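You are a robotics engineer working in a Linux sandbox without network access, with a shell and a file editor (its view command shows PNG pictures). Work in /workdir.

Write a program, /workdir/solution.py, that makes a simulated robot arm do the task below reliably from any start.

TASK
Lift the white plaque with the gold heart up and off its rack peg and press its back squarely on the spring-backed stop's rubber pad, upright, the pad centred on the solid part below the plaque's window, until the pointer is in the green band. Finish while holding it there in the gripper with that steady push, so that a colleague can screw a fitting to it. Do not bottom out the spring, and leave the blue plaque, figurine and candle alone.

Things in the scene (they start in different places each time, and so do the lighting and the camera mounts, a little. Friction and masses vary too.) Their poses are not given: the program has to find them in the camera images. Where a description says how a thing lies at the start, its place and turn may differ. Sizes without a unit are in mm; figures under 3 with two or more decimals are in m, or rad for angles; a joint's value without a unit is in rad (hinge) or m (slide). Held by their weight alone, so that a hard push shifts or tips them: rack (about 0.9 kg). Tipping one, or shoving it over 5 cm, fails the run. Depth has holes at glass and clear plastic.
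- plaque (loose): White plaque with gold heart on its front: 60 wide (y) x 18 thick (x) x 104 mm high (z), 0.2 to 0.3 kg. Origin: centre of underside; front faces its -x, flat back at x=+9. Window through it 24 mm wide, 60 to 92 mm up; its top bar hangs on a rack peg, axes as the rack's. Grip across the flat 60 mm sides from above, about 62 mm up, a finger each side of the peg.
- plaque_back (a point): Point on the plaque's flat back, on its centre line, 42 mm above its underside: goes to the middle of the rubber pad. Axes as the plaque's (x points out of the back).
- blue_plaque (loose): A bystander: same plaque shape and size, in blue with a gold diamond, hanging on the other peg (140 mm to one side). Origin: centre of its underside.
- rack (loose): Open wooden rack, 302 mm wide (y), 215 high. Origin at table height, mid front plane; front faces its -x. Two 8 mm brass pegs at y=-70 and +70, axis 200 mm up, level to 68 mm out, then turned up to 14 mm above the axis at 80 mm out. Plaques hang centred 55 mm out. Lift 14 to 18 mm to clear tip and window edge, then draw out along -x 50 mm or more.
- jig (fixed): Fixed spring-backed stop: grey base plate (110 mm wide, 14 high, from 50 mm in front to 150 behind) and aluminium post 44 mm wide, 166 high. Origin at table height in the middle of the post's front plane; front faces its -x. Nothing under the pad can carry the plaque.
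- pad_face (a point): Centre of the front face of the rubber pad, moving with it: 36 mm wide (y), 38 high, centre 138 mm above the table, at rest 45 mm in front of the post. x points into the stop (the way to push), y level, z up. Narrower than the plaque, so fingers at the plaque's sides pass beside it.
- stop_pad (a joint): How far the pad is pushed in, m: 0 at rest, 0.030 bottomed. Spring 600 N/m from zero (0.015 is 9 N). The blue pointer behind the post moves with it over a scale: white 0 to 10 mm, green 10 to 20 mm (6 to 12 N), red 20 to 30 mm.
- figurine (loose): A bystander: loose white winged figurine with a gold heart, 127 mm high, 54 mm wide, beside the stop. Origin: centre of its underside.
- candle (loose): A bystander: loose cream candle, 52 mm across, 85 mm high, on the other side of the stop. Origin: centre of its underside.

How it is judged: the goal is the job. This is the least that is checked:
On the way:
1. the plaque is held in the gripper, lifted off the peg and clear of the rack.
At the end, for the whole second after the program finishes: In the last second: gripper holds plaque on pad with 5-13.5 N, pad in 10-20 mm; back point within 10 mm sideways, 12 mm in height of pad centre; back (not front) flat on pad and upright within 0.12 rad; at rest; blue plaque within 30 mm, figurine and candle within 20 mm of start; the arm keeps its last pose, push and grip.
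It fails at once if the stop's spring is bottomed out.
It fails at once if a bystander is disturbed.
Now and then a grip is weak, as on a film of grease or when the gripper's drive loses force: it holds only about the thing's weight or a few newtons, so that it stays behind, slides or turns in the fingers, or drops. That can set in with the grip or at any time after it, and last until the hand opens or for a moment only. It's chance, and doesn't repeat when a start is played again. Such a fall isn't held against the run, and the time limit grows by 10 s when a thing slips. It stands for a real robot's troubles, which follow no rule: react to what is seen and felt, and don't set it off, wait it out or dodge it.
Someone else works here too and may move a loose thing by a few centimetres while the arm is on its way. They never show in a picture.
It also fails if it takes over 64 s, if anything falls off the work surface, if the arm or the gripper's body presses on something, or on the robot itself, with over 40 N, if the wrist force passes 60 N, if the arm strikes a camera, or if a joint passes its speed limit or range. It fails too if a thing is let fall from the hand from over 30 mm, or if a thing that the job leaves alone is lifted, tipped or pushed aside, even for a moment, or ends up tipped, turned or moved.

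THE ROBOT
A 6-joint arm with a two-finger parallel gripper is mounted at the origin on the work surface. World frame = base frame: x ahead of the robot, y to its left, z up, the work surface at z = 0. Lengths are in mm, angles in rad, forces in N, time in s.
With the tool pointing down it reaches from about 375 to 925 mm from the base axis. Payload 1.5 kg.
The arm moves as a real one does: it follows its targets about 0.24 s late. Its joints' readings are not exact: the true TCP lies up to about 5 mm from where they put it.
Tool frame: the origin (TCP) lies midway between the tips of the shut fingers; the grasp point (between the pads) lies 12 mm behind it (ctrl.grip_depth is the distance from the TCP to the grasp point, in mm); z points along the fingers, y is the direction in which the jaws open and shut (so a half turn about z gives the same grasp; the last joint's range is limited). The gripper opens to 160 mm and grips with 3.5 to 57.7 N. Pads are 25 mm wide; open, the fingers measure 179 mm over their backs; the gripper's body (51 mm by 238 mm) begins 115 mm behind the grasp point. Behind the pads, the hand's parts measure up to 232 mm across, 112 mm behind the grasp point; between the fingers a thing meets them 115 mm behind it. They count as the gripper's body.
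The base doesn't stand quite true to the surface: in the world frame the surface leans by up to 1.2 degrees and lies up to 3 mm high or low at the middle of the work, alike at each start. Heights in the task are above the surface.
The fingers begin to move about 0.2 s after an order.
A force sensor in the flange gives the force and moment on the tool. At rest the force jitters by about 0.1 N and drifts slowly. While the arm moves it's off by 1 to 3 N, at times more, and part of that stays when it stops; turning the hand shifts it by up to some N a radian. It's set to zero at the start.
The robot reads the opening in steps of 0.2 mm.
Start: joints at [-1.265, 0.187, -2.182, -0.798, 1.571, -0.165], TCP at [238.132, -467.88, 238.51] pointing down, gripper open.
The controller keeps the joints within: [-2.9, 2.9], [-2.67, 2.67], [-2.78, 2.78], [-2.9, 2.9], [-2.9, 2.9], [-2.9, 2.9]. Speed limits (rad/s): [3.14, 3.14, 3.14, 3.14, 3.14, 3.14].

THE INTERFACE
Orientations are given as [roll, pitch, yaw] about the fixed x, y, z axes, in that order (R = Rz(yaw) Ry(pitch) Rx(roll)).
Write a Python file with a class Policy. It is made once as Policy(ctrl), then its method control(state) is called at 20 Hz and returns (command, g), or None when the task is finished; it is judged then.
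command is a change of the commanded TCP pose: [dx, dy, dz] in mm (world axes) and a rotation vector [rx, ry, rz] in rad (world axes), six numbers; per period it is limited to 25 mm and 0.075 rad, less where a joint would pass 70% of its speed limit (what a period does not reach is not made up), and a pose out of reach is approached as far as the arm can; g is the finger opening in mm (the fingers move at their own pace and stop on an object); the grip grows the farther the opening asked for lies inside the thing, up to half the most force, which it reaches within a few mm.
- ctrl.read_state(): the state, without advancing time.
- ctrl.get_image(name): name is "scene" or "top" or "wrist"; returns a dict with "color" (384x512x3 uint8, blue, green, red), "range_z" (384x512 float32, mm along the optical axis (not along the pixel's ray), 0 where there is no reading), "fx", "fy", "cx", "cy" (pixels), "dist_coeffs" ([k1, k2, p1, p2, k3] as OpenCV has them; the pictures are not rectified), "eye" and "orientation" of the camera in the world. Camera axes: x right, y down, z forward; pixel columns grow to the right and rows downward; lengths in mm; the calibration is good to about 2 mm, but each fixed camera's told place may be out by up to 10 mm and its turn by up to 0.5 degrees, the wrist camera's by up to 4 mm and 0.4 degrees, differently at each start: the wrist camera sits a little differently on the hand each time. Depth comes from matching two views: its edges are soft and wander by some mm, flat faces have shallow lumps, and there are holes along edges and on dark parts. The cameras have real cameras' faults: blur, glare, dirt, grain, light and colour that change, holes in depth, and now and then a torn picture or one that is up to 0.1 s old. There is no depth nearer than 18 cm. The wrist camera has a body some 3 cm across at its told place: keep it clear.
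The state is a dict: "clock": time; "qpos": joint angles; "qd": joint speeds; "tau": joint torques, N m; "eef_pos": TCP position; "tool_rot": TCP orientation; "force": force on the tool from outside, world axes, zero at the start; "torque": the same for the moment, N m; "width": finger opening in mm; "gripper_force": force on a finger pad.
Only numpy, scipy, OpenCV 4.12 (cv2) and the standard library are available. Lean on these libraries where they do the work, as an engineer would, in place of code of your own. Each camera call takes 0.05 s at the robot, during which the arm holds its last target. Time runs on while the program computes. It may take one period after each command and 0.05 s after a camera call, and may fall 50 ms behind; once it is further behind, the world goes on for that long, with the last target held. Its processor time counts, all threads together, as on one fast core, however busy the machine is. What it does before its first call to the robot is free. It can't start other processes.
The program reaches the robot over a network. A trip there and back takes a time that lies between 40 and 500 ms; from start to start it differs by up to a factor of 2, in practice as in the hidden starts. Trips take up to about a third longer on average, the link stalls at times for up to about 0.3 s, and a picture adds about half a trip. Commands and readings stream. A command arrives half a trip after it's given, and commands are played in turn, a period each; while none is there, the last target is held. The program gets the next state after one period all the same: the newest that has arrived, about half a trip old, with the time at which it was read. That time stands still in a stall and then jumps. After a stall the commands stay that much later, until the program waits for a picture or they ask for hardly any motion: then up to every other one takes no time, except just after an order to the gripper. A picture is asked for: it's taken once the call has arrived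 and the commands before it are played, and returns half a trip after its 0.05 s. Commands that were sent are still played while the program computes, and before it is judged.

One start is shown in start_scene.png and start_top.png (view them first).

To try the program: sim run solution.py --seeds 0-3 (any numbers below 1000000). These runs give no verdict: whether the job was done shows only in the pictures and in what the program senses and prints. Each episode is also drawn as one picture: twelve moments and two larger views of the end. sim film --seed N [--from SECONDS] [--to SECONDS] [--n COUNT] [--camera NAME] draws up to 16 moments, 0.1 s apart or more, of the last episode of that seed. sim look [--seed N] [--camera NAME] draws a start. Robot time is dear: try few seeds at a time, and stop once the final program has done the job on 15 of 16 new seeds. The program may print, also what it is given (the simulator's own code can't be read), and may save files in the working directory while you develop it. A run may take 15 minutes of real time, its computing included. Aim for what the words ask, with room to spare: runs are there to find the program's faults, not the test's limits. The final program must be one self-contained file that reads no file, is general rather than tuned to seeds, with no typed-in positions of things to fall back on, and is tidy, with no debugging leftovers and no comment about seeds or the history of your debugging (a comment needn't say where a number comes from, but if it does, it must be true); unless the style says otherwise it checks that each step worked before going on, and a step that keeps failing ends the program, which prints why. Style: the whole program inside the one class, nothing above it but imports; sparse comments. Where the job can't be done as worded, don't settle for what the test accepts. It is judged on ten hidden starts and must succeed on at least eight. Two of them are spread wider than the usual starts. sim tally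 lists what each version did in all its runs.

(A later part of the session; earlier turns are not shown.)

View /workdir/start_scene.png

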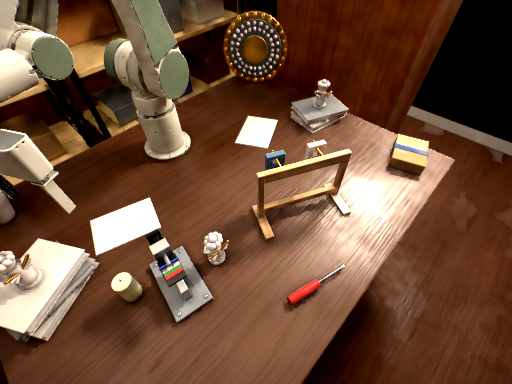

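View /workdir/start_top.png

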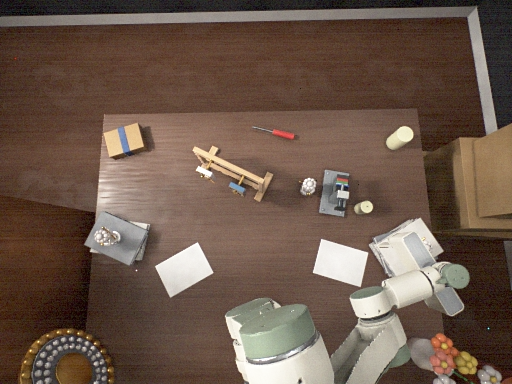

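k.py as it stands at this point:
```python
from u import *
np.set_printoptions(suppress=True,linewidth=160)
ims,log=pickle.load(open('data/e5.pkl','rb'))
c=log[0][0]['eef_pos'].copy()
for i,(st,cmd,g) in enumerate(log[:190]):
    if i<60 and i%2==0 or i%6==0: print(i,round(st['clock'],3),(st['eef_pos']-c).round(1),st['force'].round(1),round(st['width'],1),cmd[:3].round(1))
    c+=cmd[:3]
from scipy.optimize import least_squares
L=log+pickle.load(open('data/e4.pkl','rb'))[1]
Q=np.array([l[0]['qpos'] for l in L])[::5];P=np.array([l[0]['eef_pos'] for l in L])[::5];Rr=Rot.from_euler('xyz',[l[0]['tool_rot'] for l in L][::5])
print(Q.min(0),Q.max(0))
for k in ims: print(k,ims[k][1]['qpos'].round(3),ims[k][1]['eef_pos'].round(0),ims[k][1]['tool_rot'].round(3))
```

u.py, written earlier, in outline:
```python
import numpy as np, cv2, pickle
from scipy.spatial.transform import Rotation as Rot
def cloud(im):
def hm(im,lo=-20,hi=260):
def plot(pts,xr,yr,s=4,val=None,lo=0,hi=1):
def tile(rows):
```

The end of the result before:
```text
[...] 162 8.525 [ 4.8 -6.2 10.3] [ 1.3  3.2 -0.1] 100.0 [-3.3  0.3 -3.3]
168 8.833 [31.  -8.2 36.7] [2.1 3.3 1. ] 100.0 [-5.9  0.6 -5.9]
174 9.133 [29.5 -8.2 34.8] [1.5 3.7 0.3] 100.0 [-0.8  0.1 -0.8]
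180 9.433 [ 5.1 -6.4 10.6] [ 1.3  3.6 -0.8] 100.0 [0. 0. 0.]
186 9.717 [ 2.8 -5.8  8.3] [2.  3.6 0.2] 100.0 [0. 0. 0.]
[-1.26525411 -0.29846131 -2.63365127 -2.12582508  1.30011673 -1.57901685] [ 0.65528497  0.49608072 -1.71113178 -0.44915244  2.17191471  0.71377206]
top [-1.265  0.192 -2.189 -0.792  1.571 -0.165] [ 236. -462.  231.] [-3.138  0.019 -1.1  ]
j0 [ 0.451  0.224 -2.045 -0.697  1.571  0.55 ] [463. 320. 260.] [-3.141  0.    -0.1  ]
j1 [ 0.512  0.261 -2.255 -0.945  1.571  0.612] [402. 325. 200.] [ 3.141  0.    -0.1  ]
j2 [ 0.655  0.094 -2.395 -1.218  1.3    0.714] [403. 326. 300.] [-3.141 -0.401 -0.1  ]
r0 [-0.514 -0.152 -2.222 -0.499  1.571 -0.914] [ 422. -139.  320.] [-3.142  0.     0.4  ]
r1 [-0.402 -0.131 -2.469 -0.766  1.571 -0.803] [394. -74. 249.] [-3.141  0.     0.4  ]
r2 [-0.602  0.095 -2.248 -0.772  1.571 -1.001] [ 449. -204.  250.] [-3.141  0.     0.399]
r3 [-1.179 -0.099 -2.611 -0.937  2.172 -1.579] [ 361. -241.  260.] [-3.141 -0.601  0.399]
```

```bash
cd /workdir; cat >> k.py <<'E'
def fk(q,p,sg):
    d1,a2,a3,d4,d5,d6=p
    Ry=lambda a:Rot.from_euler('y',a); Rz=lambda a:Rot.from_euler('z',a)
    R=Rz(q[:,0]); a=-q[:,1]; b=a+q[:,2]; c=b-q[:,3]
    x=R.apply([0,0,d1])+(R*Ry(-a)).apply([0,0,a2])+(R*Ry(-b)).apply([0,0,a3])+R.apply([0,d4,0])+(R*Ry(-c)).apply([0,0,d5])
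    return x+Rr.apply([0,0,d6]),R*Ry(-c)
r=least_squares(lambda p:(fk(Q,p,1)[0]-P).ravel(),[122,408,376,121,102,300]); print(r.x,np.abs(r.fun).max())
M=(fk(Q,r.x,1)[1].inv()*Rr).as_euler('ZYZ');print(np.c_[M,Q[:,4:]][::15].round(3))
M=(fk(Q,r.x,1)[1].inv()*Rr).as_matrix();print(M[0].round(3))
E
python3 k.py | tail -22
```

```text
j2 [ 0.655  0.094 -2.395 -1.218  1.3    0.714] [403. 326. 300.] [-3.141 -0.401 -0.1  ]
r0 [-0.514 -0.152 -2.222 -0.499  1.571 -0.914] [ 422. -139.  320.] [-3.142  0.     0.4  ]
r1 [-0.402 -0.131 -2.469 -0.766  1.571 -0.803] [394. -74. 249.] [-3.141  0.     0.4  ]
r2 [-0.602  0.095 -2.248 -0.772  1.571 -1.001] [ 449. -204.  250.] [-3.141  0.     0.399]
r3 [-1.179 -0.099 -2.611 -0.937  2.172 -1.579] [ 361. -241.  260.] [-3.141 -0.601  0.399]
[339.56 420.47 333.94  86.33 206.47 275.17] 5.684341886080801e-13
[[ 0.     1.571  2.976  1.571 -0.165]
 [-0.     1.571  3.042  1.571 -0.1  ]
 [ 0.     1.571 -2.591  1.571  0.55 ]
 [-0.221  1.571 -2.441  1.35   0.7  ]
 [ 0.011  1.571  2.305  1.582 -0.837]
 [ 0.     1.571  2.339  1.571 -0.803]
 [ 0.555  1.571  1.61   2.126 -1.532]
 [-0.     1.571  3.031  1.571 -0.11 ]
 [ 0.     1.571  2.475  1.571 -0.667]
 [ 0.301  1.571  2.32   1.871 -0.821]
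 [-0.     1.571 -2.817  1.571  0.324]
 [-0.001  1.571 -2.741  1.57   0.401]
 [-0.199  1.571 -2.84   1.372  0.301]]
[[-0.     0.     1.   ]
 [ 0.164 -0.986  0.   ]
 [ 0.986  0.164 -0.   ]]
```

```bash
cd /workdir; cat > ex2.py <<'E'
import numpy as np, cv2, pickle, os
from scipy.spatial.transform import Rotation as Rot
from scipy import ndimage
E
sed -n '3,/def wait/p' ex.py | head -n -1 >> ex2.py; cat >> ex2.py <<'E'
    def wait(s,n):
        for _ in range(n): yield np.zeros(6)
    def move(s,p,yaw,v=350,w=12):
        R=Rot.from_euler('xyz',[np.pi,0,yaw])
        d=p-s.p; r=(R*s.R.inv()).as_rotvec()
        L=np.linalg.norm(d)
        n=int(max(L/v*1.5*20,np.linalg.norm(r)*30,np.sqrt(L*6/1200)*20))+2
        t=np.linspace(0,1,n+1)
        for a in np.diff(3*t*t-2*t**3): yield np.r_[d,r]*a
        s.p=p;s.R=R
        yield from s.wait(w)
    def snap(s,name):
        im=s.c.get_image('wrist'); st=s.c.read_state()
        s.ims[name]=(im,st); print(name,round(st['clock'],2),(st['eef_pos']-s.p).round(1),st['force'].round(1),st['torque'].round(2),st['width'],round(st['gripper_force'],1))
        return s.cloud(im)
    def run(s):
        top=s.c.get_image('top'); s.ims['top']=(top,s.st)
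        rk,jg=s.coarse(top)
        s.p=np.array([238.132,-467.88,238.51]); s.R=Rot.from_euler('xyz',[np.pi,0,-1.1])
        at=lambda o,x,y,z:np.array([o[1]+x*np.cos(o[3])-y*np.sin(o[3]),o[2]+x*np.sin(o[3])+y*np.cos(o[3]),z])
        loc=lambda o,P:(P-[o[1],o[2],0])@Rot.from_euler('z',o[3]).as_matrix()
        P=loc(rk,s.cloud(top)); C=top['color'][top['range_z']>0].astype(float)
        b=[np.median((C[:,0]-C[:,2])[(abs(P[:,0]+55)<14)&(abs(P[:,1]-y)<30)&(P[:,2]>185)&(P[:,2]<240)]) for y in (-70,70)]
        y=(-70,70)[int(np.argmin(b))]; print(b)
        yield from s.move(s.p+[30,0,60],-1.1,w=0)
        yield from s.move(at(jg,-20,0,270),jg[3]); P=loc(jg,s.snap('j0'))
        P=P[(abs(P[:,1])<45)&(P[:,0]>-70)&(P[:,0]<130)&(P[:,2]<200)]
        zt=np.median(P[P[:,2]>np.percentile(P[P[:,2]>100,2],95)-4,2]); post=P[abs(P[:,2]-zt)<3].mean(0); sh=P[(abs(P[:,2]-zt+39)<4)&(P[:,0]>post[0]+48)&(P[:,0]<post[0]+85)].mean(0)
        a=np.arctan2(*(sh-post)[1::-1]); jg=(0,*at(jg,post[0]-15,post[1],0)[:2],jg[3]+a); jz=zt-166; print(jg,jz)
        yield from s.move(at(rk,-55,y,290),rk[3])
        for nm in ('r0','r1'):
            P=loc(rk,s.snap(nm)); P=P[(P[:,2]>200)&(P[:,2]<232)&(abs(P[:,0])<110)&(abs(P[:,1])<190)&(np.linalg.norm(P-loc(rk,s.p),axis=1)>0)]
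            zt=np.median(P[:,2]); P=P[abs(P[:,2]-zt)<4]; rail=P[P[:,0]>-20]; a=-np.polyfit(rail[:,1],rail[:,0],1)[0]
            pq=P[(P[:,0]<-30)&(abs(P[:,1]-y)<55)]; c=np.median(pq,0); rk=(0,*at(rk,c[0]+55,c[1],0)[:2],rk[3]+a); y=0; z=c[2]-42-11.5; print(rk,c)
            yield from s.move(at(rk,-55,0,255 if nm=='r0' else z),rk[3],v=150)
        s.snap('g0'); s.g=50; yield from s.wait(24); s.snap('g1')
        yield from s.move(at(rk,-55,0,z+17),rk[3],v=40); s.snap('g2')
        yield from s.move(at(rk,-115,0,z+17),rk[3],v=50); s.snap('g3')
        yield from s.move(at(rk,-115,0,z+50),rk[3],w=0)
        yield from s.move(at(jg,-130,0,z+50),jg[3],v=250,w=0)
        yield from s.move(at(jg,-75,0,jz+146.5),jg[3],v=150); s.snap('p0')
        yield from s.move(at(jg,-54+15,0,jz+146.5),jg[3],v=25,w=20); s.snap('p1')
E
sim run ex2.py --seeds 2-5
```

```text
seed 2: ran (24.64 s, 0.23 s of it while the program computed)
  peaks (forces smoothed over 0.04 s; joint_speed as a share of its limit): {'wrist_N': 8.65, 'joint_speed': 0.21}
  printed:
    [ 0.01034777 -0.00935575  4.18821872] [(np.float32(0.76981705), np.float64(652.5), np.float64(257.5), np.float64(0.1000000000000012)), (np.float32(0.504329), np.float64(462.5), np.float64(-292.5), np.float64(-0.2499999999999991))]
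    [np.float64(-27.5), np.float64(14.5)]
    j0 3.22 [-0.3 -0.3  0. ] [-0.2  0.6 -0.3] [ 0.03  0.01 -0.01] 100.015 0.0
    (0, np.float64(491.7152017524189), np.float64(-310.4192297848218), np.float64(-0.25010398001014)) 5.124533202002908
    r0 6.17 [-0.1 -0.7  0. ] [-0.2  1.6  0.1] [ 0.03  0.   -0.01] 100.015 0.0
    (0, np.float64(651.8349603152102), np.float64(186.33999735600952), np.float64(0.07409886767485496)) [-62.76586345 -70.73810585 216.36556017]
    r1 7.45 [ 0.2 -0.   0.3] [-0.5  1.6 -0.1] [ 0.01  0.   -0.  ] 100.015 0.0
    (0, np.float64(651.8358745040343), np.float64(184.52868334090772), np.float64(0.07521048200512896)) [-55.13318185  -1.80641133 216.389     ]
    g0 9.21 [0.2 0.  0.4] [-0.1  1.2 -0.2] [0.02 0.02 0.01] 100.015 0.0
    g1 10.59 [ 0. -0.  0.] [-0.   1.1 -0.1] [0.02 0.   0.  ] 60.009 28.8
    g2 12.06 [-0.1 -0.  -0.1] [-0.1  1.1 -3.7] [0.02 0.   0.  ] 60.009 28.8
    g3 14.73 [ 0. -0. -0.] [ 0.1  1.7 -3.1] [ 0.01  0.01 -0.  ] 60.009 28.8
    p0 19.9 [-0.  -0.1  0.5] [-0.2  1.1 -3.3] [ 0.01  0.01 -0.01] 60.009 28.8
    p1 23.32 [-1.7  0.4 -1. ] [-7.7  4.4  1.9] [0.95 1.82 0.13] 59.768 28.7
    6
seed 3: ran (25.94 s, 0.21 s of it while the program computed)
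  peaks (forces smoothed over 0.04 s; joint_speed as a share of its limit): {'wrist_N': 8.83, 'joint_speed': 0.25}
  printed:
    [ 0.00539038 -0.0162251  -2.10613609] [(np.float32(0.7743902), np.float64(467.5), np.float64(-212.5), np.float64(-0.09999999999999898)), (np.float32(0.56277055), np.float64(592.5), np.float64(262.5), np.float64(-0.14999999999999902))]
    [np.float64(38.0), np.float64(-6.0)]
    j0 5.22 [-0.  -0.2  0. ] [-1.5  0.3 -1.1] [ 0.04  0.02 -0.01] 100.015 0.0
    (0, np.float64(599.5376892887421), np.float64(264.87974576871096), np.float64(-0.1844609300207375)) 3.1094678189253955
    r0 7.86 [0.1 0.4 0. ] [-1.   0.5 -0.6] [ 0.03  0.03 -0.01] 100.015 0.0
    (0, np.float64(477.33151007046376), np.float64(-136.76662108437756), np.float64(-0.13138483111490148)) [-52.7783285   76.33654071 221.75982775]
    r1 9.12 [ 0.1 -0.1  0.3] [-1.   0.3 -0.8] [0.04 0.03 0.  ] 100.015 0.0
    (0, np.float64(477.18869557398847), np.float64(-138.3475614485203), np.float64(-0.13073115977127941)) [-54.93446913  -1.58602463 221.50445155]
    g0 10.84 [ 0.2 -0.1  0.4] [-1.1  0.4 -0.9] [ 0.04  0.03 -0.01] 100.015 0.0
    g1 12.18 [ 0. -0.  0.] [-1.6  0.5 -0.5] [ 0.07  0.01 -0.  ] 60.009 28.8
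    g2 13.65 [-0.1  0.  -0.1] [-0.6  0.6 -3.8] [0.02 0.02 0.  ] 60.009 28.8
    g3 16.32 [ 0.1 -0.  -0. ] [-1.2  0.1 -2.9] [ 0.02  0.01 -0.  ] 60.009 28.8
    p0 21.19 [-0.   0.1  0.3] [-1.   0.7 -3.3] [ 0.03  0.02 -0.  ] 60.009 28.8
    p1 24.61 [-2.1  1.  -1.1] [-10.1   1.    1. ] [0.12 2.14 0.08] 60.009 28.7
    8
seed 4: ran (25.78 s, 0.49 s of it while the program computed)
  peaks (forces smoothed over 0.04 s; joint_speed as a share of its limit): {'wrist_N': 8.9, 'joint_speed': 0.22}
  printed:
    [ 3.14576970e-03 -1.06319307e-02 -3.67626789e+00] [(np.float32(0.7207207), np.float64(562.5), np.float64(342.5), np.float64(-0.049999999999998934)), (np.float32(0.52838427), np.float64(502.5), np.float64(-292.5), np.float64(-0.29999999999999916))]
    [np.float64(-22.0), np.float64(24.0)]
    j0 3.29 [-0.3 -0.3  0. ] [ 1.7 -0.8 -0.1] [-0.01 -0.05  0.02] 100.015 0.0
    (0, np.float64(554.9812907432796), np.float64(-311.4929307362409), np.float64(-0.15965998645364607)) 2.0307282472428483
    r0 6.62 [ 0.1 -0.8  0. ] [ 2.7 -1.1  0.2] [-0.   -0.08  0.02] 100.015 0.0
    (0, np.float64(566.2471968737774), np.float64(267.17977790243333), np.float64(-0.04948931260790325)) [-47.49304402 -75.03880965 211.53880847]
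    r1 7.96 [0.1 0.1 0.3] [ 2.5 -0.4 -0.5] [ 0.02 -0.08  0.02] 100.015 0.0
    (0, np.float64(566.6879881479026), np.float64(267.7297452419606), np.float64(-0.051254652069774566)) [-54.5869548    0.57109954 211.69422955]
    g0 9.82 [ 0.2 -0.1  0.3] [ 3.1 -1.4 -0. ] [-0.   -0.08  0.03] 100.015 0.0
    g1 11.21 [-0.1 -0.  -0.1] [ 2.5 -0.7 -0.4] [ 0.01 -0.07  0.02] 59.768 28.8
    g2 12.73 [-0.1  0.  -0.1] [ 3.1 -0.6 -2.8] [ 0.01 -0.09  0.03] 59.768 28.8
    g3 15.38 [ 0.1 -0.  -0. ] [ 3.  -1.3 -2.5] [-0.01 -0.09  0.03] 59.768 28.8
    p0 21.0 [-0.  -0.1  0.4] [ 1.9 -0.9 -2.4] [ 0.   -0.04  0.02] 59.768 28.8
    p1 24.44 [-1.9 -0.1 -1. ] [-6.5  1.6  2.2] [ 0.56  1.93 -0.12] 59.768 28.8
    7
seed 5: ran (26.0 s, 0.22 s of it while the program computed)
  peaks (forces smoothed over 0.04 s; joint_speed as a share of its limit): {'wrist_N': 8.38, 'joint_speed': 0.31}
  printed:
    [ 0.0060378  -0.01025477 -4.29301314] [(np.float32(0.7996846), np.float64(457.5), np.float64(-282.5), np.float64(1.1102230246251565e-15)), (np.float32(0.5567686), np.float64(527.5), np.float64(192.5), np.float64(-0.29999999999999916))]
    [np.float64(69.5), np.float64(3.0)]
    j0 4.9 [-0.  -0.4  0.1] [-0.9 -1.3 -0.2] [-0.06  0.08  0.05] 100.015 0.0
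    (0, np.float64(571.2269276071179), np.float64(177.27406299970286), np.float64(-0.24482878617177756)) -0.4297289778901927
    r0 7.59 [0.1 0.3 0. ] [-1.4 -1.7 -0.4] [-0.08  0.09  0.09] 100.015 0.0
    (0, np.float64(464.4145733429641), np.float64(-220.60619226131345), np.float64(-0.0002372684549881714)) [-48.08542666  61.89380774 218.34816387]
    r1 8.89 [ 0.1 -0.   0.3] [-1.2 -1.9  0.1] [-0.08  0.1   0.09] 100.015 0.0
    (0, np.float64(464.7775278370913), np.float64(-220.39877090467306), np.float64(0.0004015051407003247)) [-5.46370947e+01  2.07507468e-01  2.18227791e+02]
    g0 10.68 [ 0.1 -0.5  0.5] [-1.4 -1.8 -0.1] [-0.07  0.08  0.07] 100.015 0.0
    g1 12.08 [ 0.1 -0.1  0.1] [-1.1 -1.8  0.7] [-0.09  0.09  0.08] 60.009 28.7
    g2 13.58 [-0.   0.1 -0.1] [-1.3 -1.9 -3.9] [-0.14  0.06  0.09] 60.009 28.7
    g3 16.23 [ 0.1 -0.  -0. ] [-1.2 -2.  -3.2] [-0.09  0.08  0.08] 60.009 28.7
    p0 21.19 [0.  0.1 0.3] [-1.1 -1.5 -2.8] [-0.08  0.07  0.08] 60.009 28.7
    p1 24.66 [-1.9  1.  -1.1] [-9.9 -0.4  0.7] [0.23 2.06 0.18] 60.009 28.7
    9
seed 2 drawn, picture: /workdir/pics/film_10_2.png
seed 3 drawn, picture: /workdir/pics/film_10_3.png
seed 4 drawn, picture: /workdir/pics/film_10_4.png
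seed 5 drawn, picture: /workdir/pics/film_10_5.png
4 run
```

```bash
cd /workdir; python3 -c "
from u import *
rows=[]
for n in (6,7):
    ims,log=pickle.load(open(f'data/e{n}.pkl','rb'))
    ks=['g0','g2','p0','p1']
    rows.append([ims[k][0]['color'][:,60:440] for k in ks])
    rows.append([hm(ims[k][0],60,230)[:,60:440] for k in ks])
cv2.imwrite('m.png',tile(rows))
rows=[]
for n in (6,7,8):
    ims,log=pickle.load(open(f'data/e{n}.pkl','rb'))
    r=[]
    for k in ['g0','g2','g3','p0','p1']:
        Q=tool(*ims[k])*[1,-1,-1];Q=Q[(abs(Q[:,1])<24)]
        r.append(plot(Q[:,[0,2]],(-30,50),(-80,50),4,Q[:,1],-25,25))
    rows.append(r)
cv2.imwrite('m2.png',tile(rows))
"
```

View /workdir/m.png

View /workdir/m2.png

View /workdir/pics/film_10_4.png

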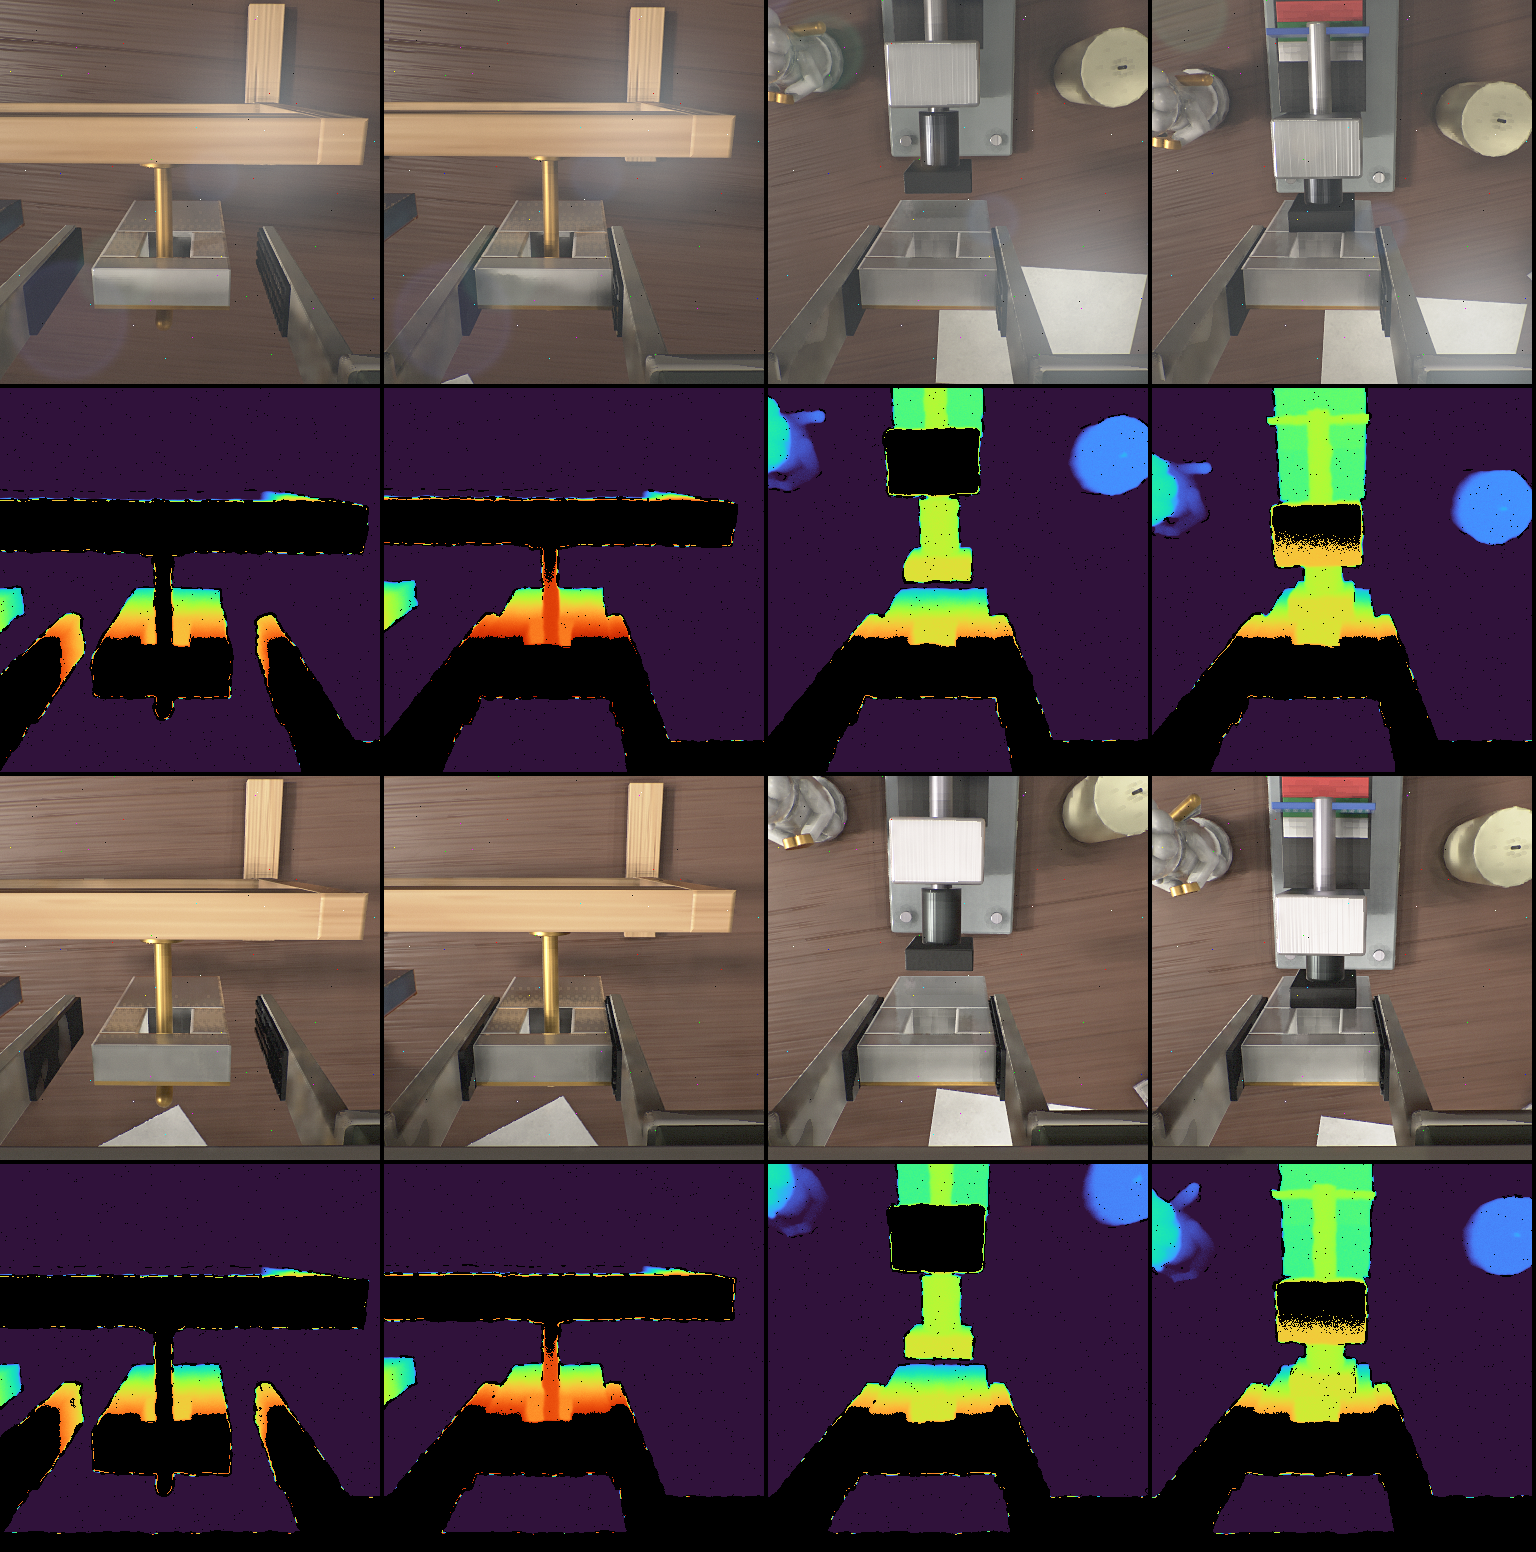

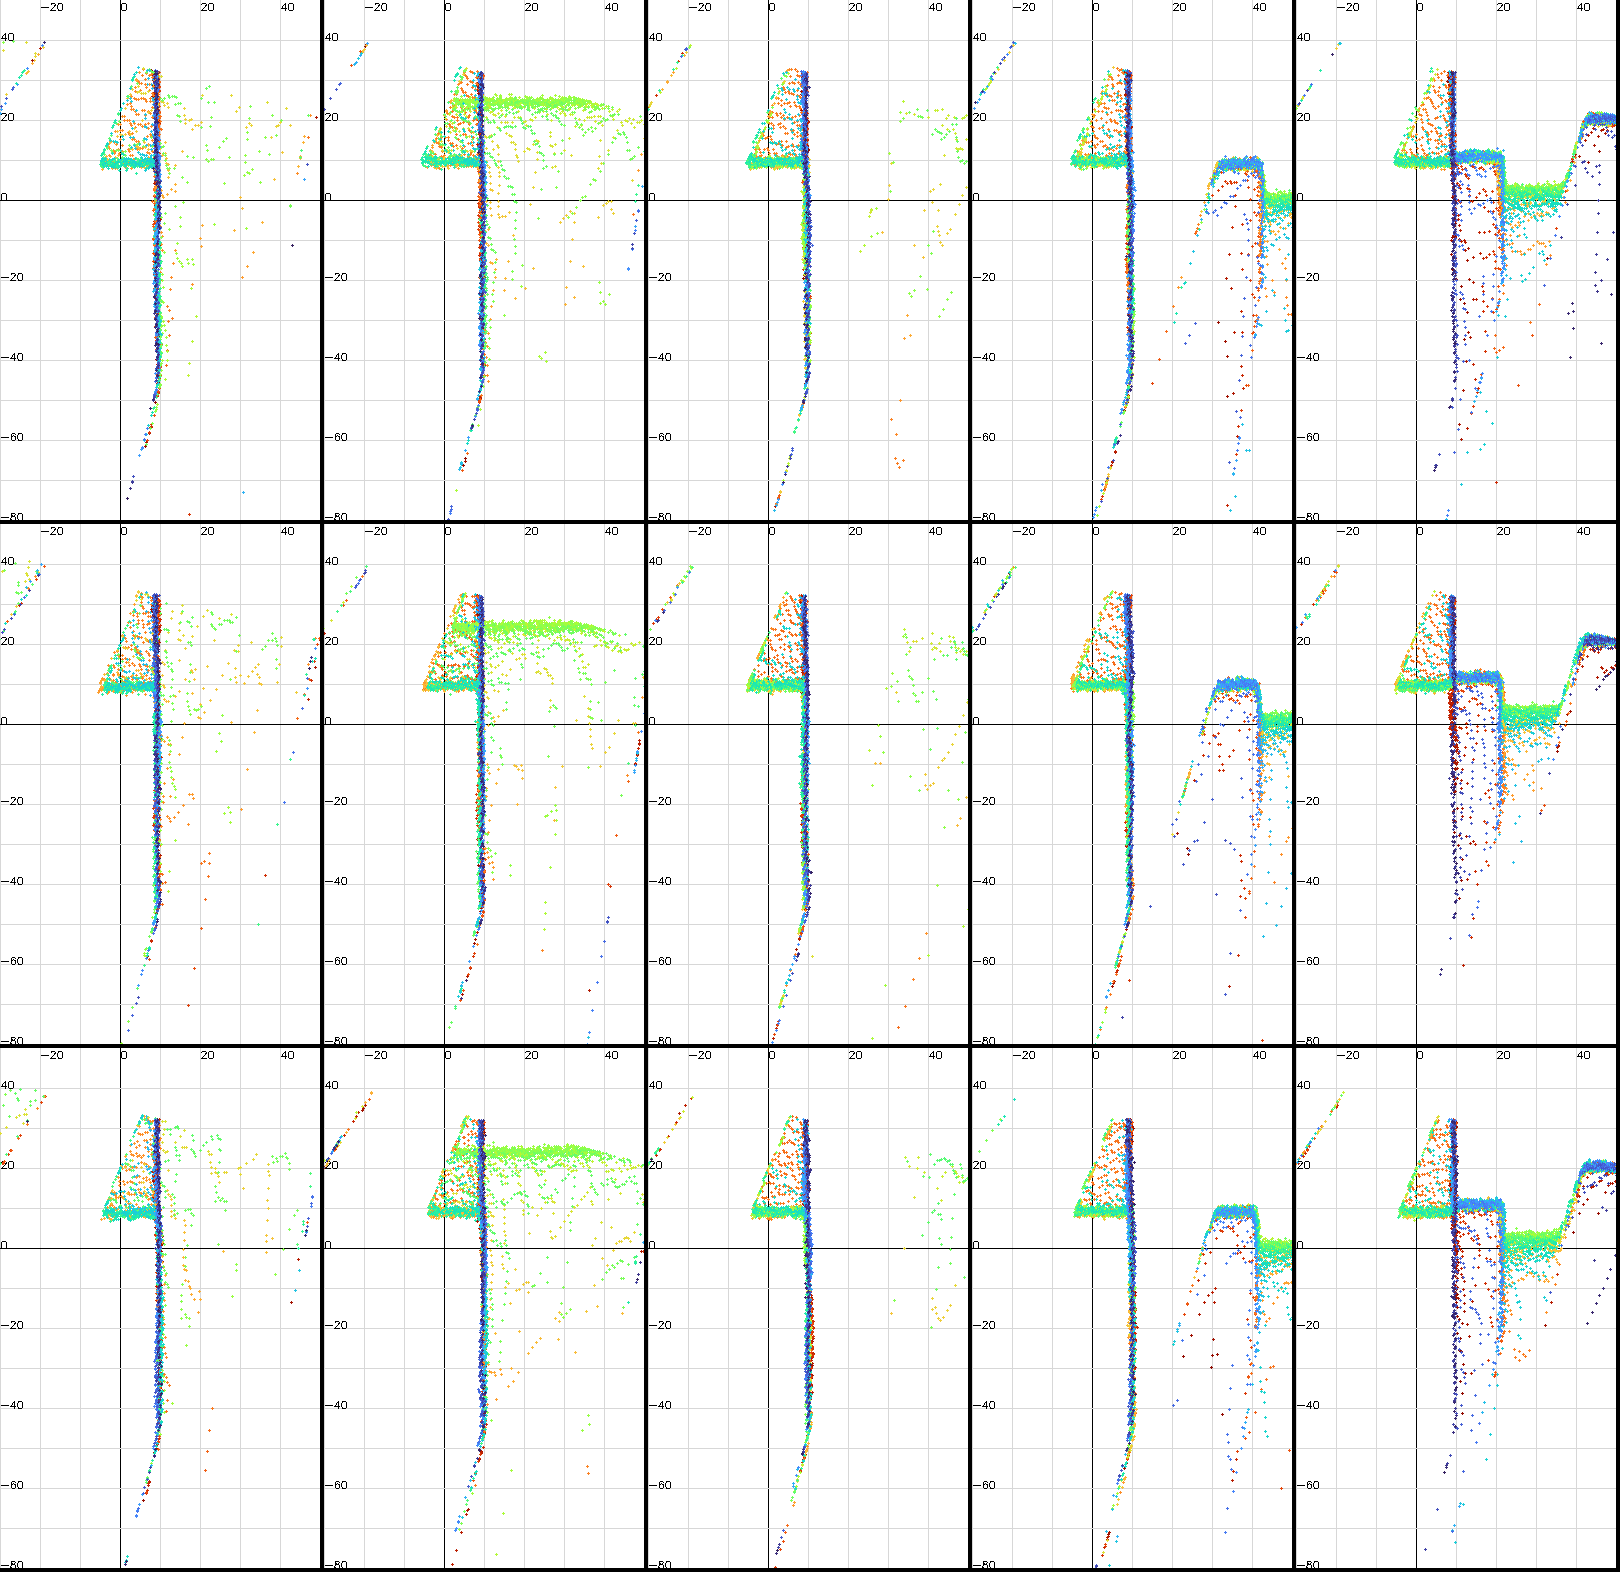

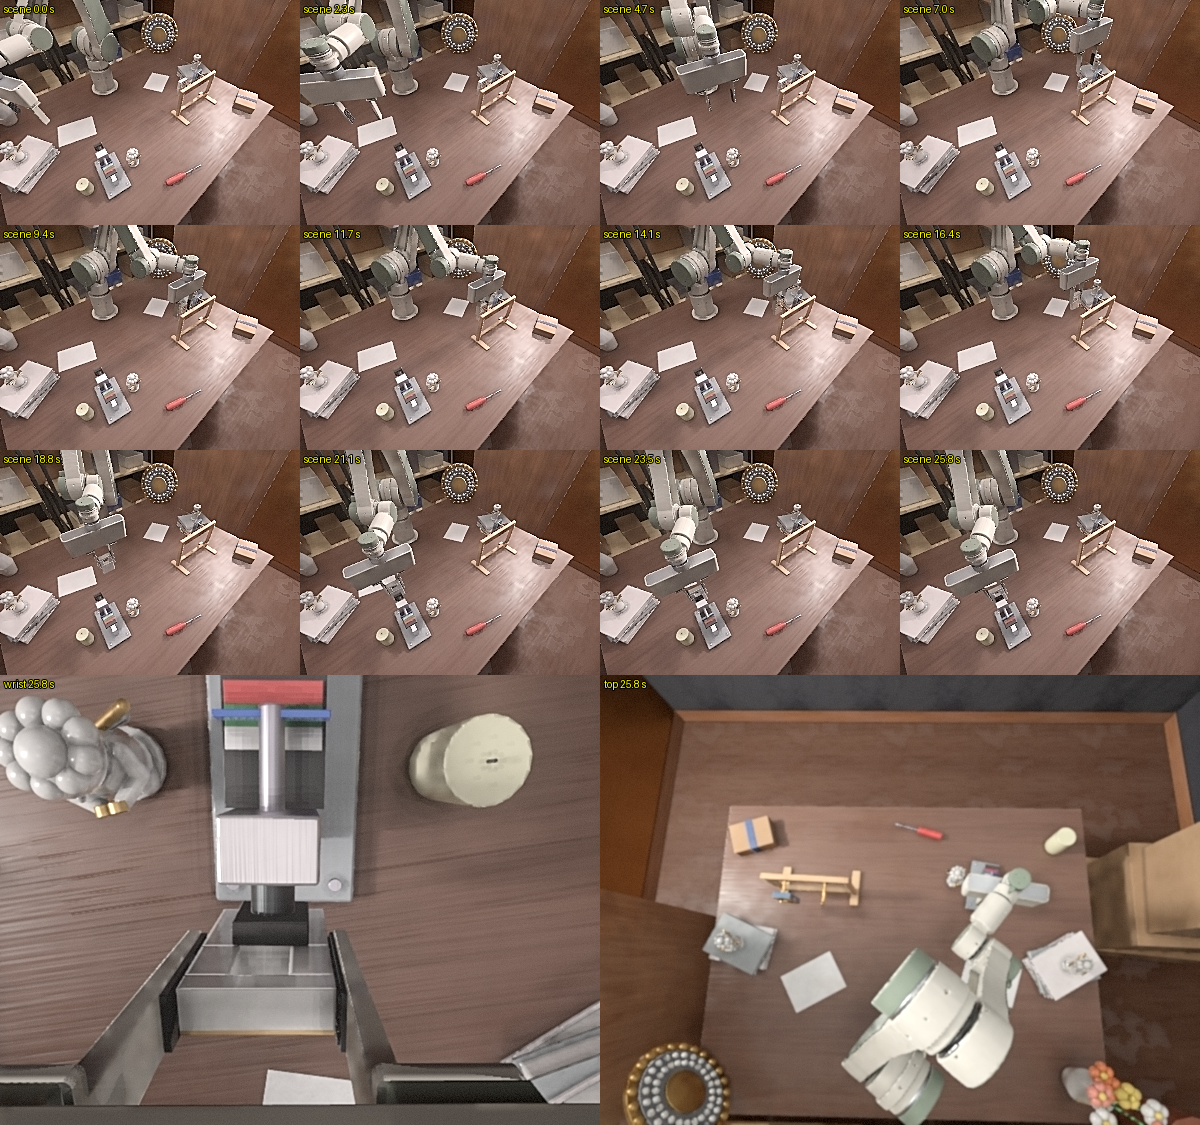

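```bash
cd /workdir; cat > k2.py <<'E'
from u import *
np.set_printoptions(suppress=True,linewidth=160)
for n in range(4,10):
    ims,log=pickle.load(open(f'data/e{n}.pkl','rb'))
    for k in ('j0','r0'):
        Q=tool(*ims[k]); F=Q[(abs(Q[:,2]+18)<11)&(abs(Q[:,0])<25)&(abs(abs(Q[:,1])-55)<15)]
        ys=[np.median(F[(F[:,1]*s>0)&(abs(F[:,0])<6),1]) for s in(-1,1)]; y=np.mean(ys)
        fr=F[(abs(F[:,1]-y)>52)&(abs(F[:,1]-y)<56)&(F[:,0]>3)]; x=np.median(fr[:,0])
        # ray slope of the tips
        e=np.array([82.07,14.84,-198.82]); G=Q[(abs(Q[:,2])<25)&(abs(Q[:,0])<25)&(abs(abs(Q[:,1]-y)-53)<3)]
        sl=np.percentile((G[:,0]-e[0])/(G[:,2]-e[2]),98)
        print(n,k,np.round(ys,1),round(y,1),round(x,2),'tip z',round((x-e[0])/sl+e[2],1))
ims,log=pickle.load(open('data/e8.pkl','rb'))
for st,c,g in log[-75::3]: print(round(st['clock'],2),st['eef_pos'].round(2),st['force'].round(1),st['tool_rot'].round(4),c[:3].round(1))
t=[l for l in log if 10.7<l[0]['clock']<16.4]
for st,c,g in t[::2]: print(round(st['clock'],2),st['eef_pos'].round(1),st['force'].round(1),st['torque'].round(2),round(st['width'],1),round(st['gripper_force'],1))
a=[cv2.resize(pickle.load(open(f'data/e{n}.pkl','rb'))[0]['r3'][0]['color'][100:220,0:300],None,fx=4,fy=4,interpolation=cv2.INTER_CUBIC) for n in (4,5)]
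cv2.imwrite('m.png',np.vstack(a))
E
python3 k2.py
```

View /workdir/m.png

```text
4 j0 [-50.2  49.5] -0.3 10.13 tip z -6.5
4 r0 [-50.1  49.9] -0.1 10.05 tip z -6.3
5 j0 [-54.  46.] -4.0 10.61 tip z -6.2
5 r0 [-54.   45.7] -4.2 10.59 tip z -6.1
6 j0 [-50.8  49.2] -0.8 9.15 tip z -4.2
6 r0 [-50.8  49.5] -0.6 9.16 tip z -4.6
7 j0 [-51.4  48.8] -1.3 12.47 tip z -2.1
7 r0 [-51.5  49.4] -1.1 12.55 tip z -1.9
8 j0 [-51.1  49.1] -1.0 12.51 tip z -8.1
8 r0 [-51.6  48.8] -1.4 12.51 tip z -6.8
9 j0 [-50.3  49.9] -0.2 14.77 tip z -3.2
9 r0 [-50.7  49.5] -0.6 14.86 tip z -3.5
20.52 [517.6  279.77 158.09] [-0.8  0.2 -3.1] [ 3.1397  0.0029 -0.1852] [0. 0. 0.]
20.68 [523.14 278.82 151.84] [-1.2  0.2 -3.1] [ 3.1404  0.0017 -0.185 ] [0. 0. 0.]
20.82 [525.14 278.89 150.79] [-1.2  0.3 -2.7] [-3.1415 -0.0004 -0.1844] [0. 0. 0.]
20.98 [525.71 278.88 150.43] [-1.1  0.4 -3. ] [-3.1412 -0.0009 -0.1842] [0. 0. 0.]
21.29 [525.82 278.68 149.78] [-1.4 -0.  -2.9] [-3.1415 -0.0003 -0.1844] [ 0.2 -0.   0. ]
21.44 [525.84 278.64 149.68] [-1.2  0.  -2.8] [-3.1416 -0.0001 -0.1844] [ 0.5 -0.1  0. ]
21.58 [526.28 278.61 149.73] [-0.9  0.2 -2.7] [-3.1414 -0.0004 -0.1844] [ 0.7 -0.1  0. ]
21.75 [527.74 278.49 149.96] [-1.3  0.5 -2.5] [-3.1409 -0.0014 -0.1844] [ 0.9 -0.2  0. ]
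21.89 [529.02 278.09 149.7 ] [-0.8  0.2 -3. ] [-3.1414 -0.0005 -0.1844] [ 1.  -0.2  0. ]
22.05 [531.29 277.64 149.64] [-1.   0.4 -3.4] [-3.1415 -0.0003 -0.1845] [ 1.1 -0.2  0. ]
22.2 [533.96 277.11 149.59] [-1.5  0.5 -3.1] [ 3.1416 -0.0001 -0.1845] [ 1.2 -0.2  0. ]
22.34 [536.88 276.55 149.57] [-1.4  1.  -2.7] [ 3.1415 -0.     -0.1845] [ 1.2 -0.2  0. ]
22.5 [540.41 275.88 149.55] [-1.2  0.1 -3.1] [ 3.1415  0.     -0.1845] [ 1.1 -0.2  0. ]
22.65 [543.87 275.23 149.54] [-1.  -0.3 -2.6] [ 3.1415  0.0001 -0.1845] [ 1.1 -0.2  0. ]
22.8 [546.95 274.76 149.35] [-2.5  0.2 -2.4] [-3.1415  0.001  -0.1842] [ 0.9 -0.2  0. ]
22.94 [549.72 274.36 149.17] [-4.   0.4 -0.8] [-3.1412  0.0019 -0.1839] [ 0.8 -0.1  0. ]
23.09 [552.57 273.92 149.05] [-5.8  0.  -0.8] [-3.141   0.0026 -0.1838] [ 0.6 -0.1  0. ]
23.23 [554.95 273.56 148.96] [-7.   0.9  0. ] [-3.1407  0.0031 -0.1837] [ 0.3 -0.1  0. ]
23.4 [556.96 273.3  148.74] [-8.2  0.1  0.2] [-3.1406  0.0041 -0.1834] [ 0.1 -0.   0. ]
23.54 [558.15 273.16 148.59] [-9.2  0.6  0.5] [-3.1405  0.0047 -0.1832] [0. 0. 0.]
23.7 [558.83 273.08 148.49] [-9.8  0.9  0.8] [-3.1405  0.0051 -0.1831] [0. 0. 0.]
23.84 [559.01 273.05 148.47] [-10.    1.    1.2] [-3.1405  0.0052 -0.183 ] [0. 0. 0.]
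23.99 [559.07 273.04 148.48] [-9.9  0.8  1.3] [-3.1405  0.0052 -0.183 ] [0. 0. 0.]
24.15 [559.09 273.04 148.48] [-10.    0.8   1. ] [-3.1405  0.0052 -0.183 ] [0. 0. 0.]
24.3 [559.09 273.03 148.48] [-10.2   0.8   1.3] [-3.1405  0.0052 -0.183 ] [0. 0. 0.]
10.89 [ 422.8 -131.3  168.3] [-1.2  0.3 -0.7] [0.03 0.03 0.  ] 100.0 0.0
10.98 [ 422.8 -131.2  168.2] [-1.1  0.4 -0.4] [0.04 0.02 0.  ] 100.0 0.0
11.08 [ 422.7 -131.2  168.1] [-0.8  0.5 -0.8] [0.04 0.02 0.  ] 100.0 0.0
11.18 [ 422.7 -131.2  168.1] [-1.3  0.2 -0.7] [0.03 0.03 0.  ] 91.8 0.0
11.28 [ 422.7 -131.2  168. ] [-1.   0.3 -0.8] [ 0.03  0.03 -0.01] 71.3 0.0
11.38 [ 422.7 -131.2  168. ] [-1.3  0.8 -0.2] [ 0.02 -0.   -0.  ] 60.0 28.8
11.48 [ 422.7 -131.2  168. ] [-1.6  0.3 -0.7] [ 0.06  0.03 -0.01] 60.0 28.8
11.59 [ 422.7 -131.2  168. ] [-1.4  0.4 -0.9] [ 0.07  0.   -0.01] 60.0 28.8
11.68 [ 422.7 -131.2  168. ] [-1.3  0.6 -1. ] [ 0.06  0.01 -0.01] 60.0 28.8
11.78 [ 422.7 -131.2  168. ] [-1.6  0.4 -0.7] [ 0.07  0.01 -0.  ] 60.0 28.8
11.88 [ 422.7 -131.2  168. ] [-1.3  0.8 -0.4] [0.06 0.01 0.01] 60.0 28.8
11.99 [ 422.7 -131.2  168. ] [-1.2  0.6 -0.6] [ 0.07  0.02 -0.  ] 60.0 28.8
12.22 [ 422.7 -131.2  168. ] [-1.4  0.8 -0.6] [ 0.08  0.02 -0.01] 60.0 28.8
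12.34 [ 422.7 -131.2  168. ] [-1.5  0.4 -0.8] [0.07 0.02 0.  ] 60.0 28.8
12.43 [ 422.7 -131.2  168. ] [-1.2  0.7 -0.9] [0.07 0.01 0.  ] 60.0 28.8
12.53 [ 422.  -131.   168.1] [-1.1  0.3 -1.7] [-0.03 -0.04 -0.01] 60.0 28.8
12.64 [ 420.7 -130.3  169. ] [-0.9 -0.1 -4.1] [ 0.04  0.07 -0.01] 60.0 28.8
12.73 [ 421.7 -130.7  172.4] [-1.1  0.2 -3.4] [0.01 0.01 0.  ] 60.0 28.8
12.83 [ 422.3 -131.1  176.2] [-1.2 -0.  -3.2] [0.03 0.03 0.01] 60.0 28.8
12.94 [ 422.5 -131.2  179.9] [-0.3  0.4 -3.4] [ 0.03  0.03 -0.01] 60.0 28.8
13.04 [ 422.7 -131.3  182.6] [-1.   0.4 -3.1] [0.03 0.03 0.01] 60.0 28.8
13.13 [ 422.7 -131.3  184. ] [-1.1 -0.  -3. ] [0.03 0.03 0.  ] 60.0 28.8
13.23 [ 422.5 -131.2  184.4] [-1.1  0.  -3.6] [ 0.03  0.03 -0.  ] 60.0 28.8
13.32 [ 422.5 -131.1  184.5] [-1.3  0.7 -3.4] [0.04 0.03 0.  ] 60.0 28.8
13.44 [ 422.5 -131.1  184.7] [-0.8  0.3 -3.6] [0.03 0.03 0.  ] 60.0 28.8
13.7 [ 422.6 -131.2  184.9] [-0.9  0.4 -3.5] [0.03 0.02 0.  ] 60.0 28.8
13.8 [ 422.6 -131.2  184.9] [-1.3  0.2 -3.6] [ 0.02  0.03 -0.  ] 60.0 28.8
13.91 [ 422.6 -131.2  185. ] [-1.   0.5 -3.6] [ 0.03  0.03 -0.  ] 60.0 28.8
14.0 [ 422.7 -131.2  185.3] [-1.3  0.5 -3.2] [0.04 0.01 0.01] 60.0 28.8
14.11 [ 421.5 -131.1  185.3] [-1.   0.6 -3.5] [ 0.03 -0.01 -0.  ] 60.0 28.8
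14.2 [ 419.3 -130.6  184.9] [-0.9  0.6 -3.7] [ 0.02  0.02 -0.  ] 60.0 28.8
14.31 [ 416.7 -130.3  185. ] [-0.6  0.3 -3.6] [ 0.03  0.01 -0.  ] 60.0 28.8
14.41 [ 413.7 -130.   185.1] [-0.4 -0.2 -3.3] [0.02 0.   0.  ] 60.0 28.8
14.5 [ 410.6 -129.6  185.1] [-0.9  0.5 -3.4] [ 0.04  0.01 -0.01] 60.0 28.8
14.59 [ 407.2 -129.2  185.1] [-1.   0.3 -3.1] [ 0.02  0.01 -0.  ] 60.0 28.8
14.71 [ 402.3 -128.5  185.1] [-1.2  0.4 -3.3] [0.03 0.01 0.  ] 60.0 28.8
14.8 [ 398.2 -128.   185.1] [-0.7 -0.3 -3.2] [ 0.02  0.02 -0.  ] 60.0 28.8
14.91 [ 393.3 -127.4  185.1] [-1.1  0.1 -3.1] [ 0.02  0.02 -0.  ] 60.0 28.8
14.93 [ 392.1 -127.2  185.1] [-1.1  0.  -3. ] [ 0.03  0.02 -0.  ] 60.0 28.8
14.93 [ 392.1 -127.2  185.1] [-1.1  0.  -3. ] [ 0.03  0.02 -0.  ] 60.0 28.8
15.21 [ 380.4 -125.6  185.1] [-1.6  0.4 -2.9] [ 0.04  0.06 -0.01] 60.0 28.8
15.3 [ 378.7 -125.4  185.1] [-0.9  0.2 -3. ] [ 0.04  0.02 -0.01] 60.0 28.8
15.4 [ 377.  -125.4  185.3] [-0.5  0.1 -3.3] [ 0.02 -0.01 -0.  ] 60.0 28.8
15.51 [ 373.7 -124.7  185. ] [-0.3  0.3 -3.5] [ 0.03  0.02 -0.  ] 60.0 28.8
15.59 [ 371.  -124.3  185. ] [-1.1 -0.1 -3.2] [ 0.03  0.03 -0.  ] 60.0 28.8
15.69 [ 368.3 -124.   185.1] [-0.4  0.3 -3.1] [0.03 0.02 0.  ] 60.0 28.8
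15.81 [ 365.8 -123.7  185.1] [-0.6 -0.  -2.9] [0.03 0.02 0.  ] 60.0 28.8
15.9 [ 364.5 -123.5  185.1] [-1.5  0.1 -3.1] [0.03 0.04 0.  ] 60.0 28.8
16.0 [ 363.8 -123.5  185.1] [-0.5 -0.2 -2.9] [ 0.03  0.02 -0.01] 60.0 28.8
16.11 [ 363.5 -123.4  185. ] [-1.  -0.1 -3.3] [0.03 0.03 0.  ] 60.0 28.8
16.38 [ 363.2 -123.4  185. ] [-0.7 -0.2 -2.8] [ 0.02  0.01 -0.01] 60.0 28.8
```

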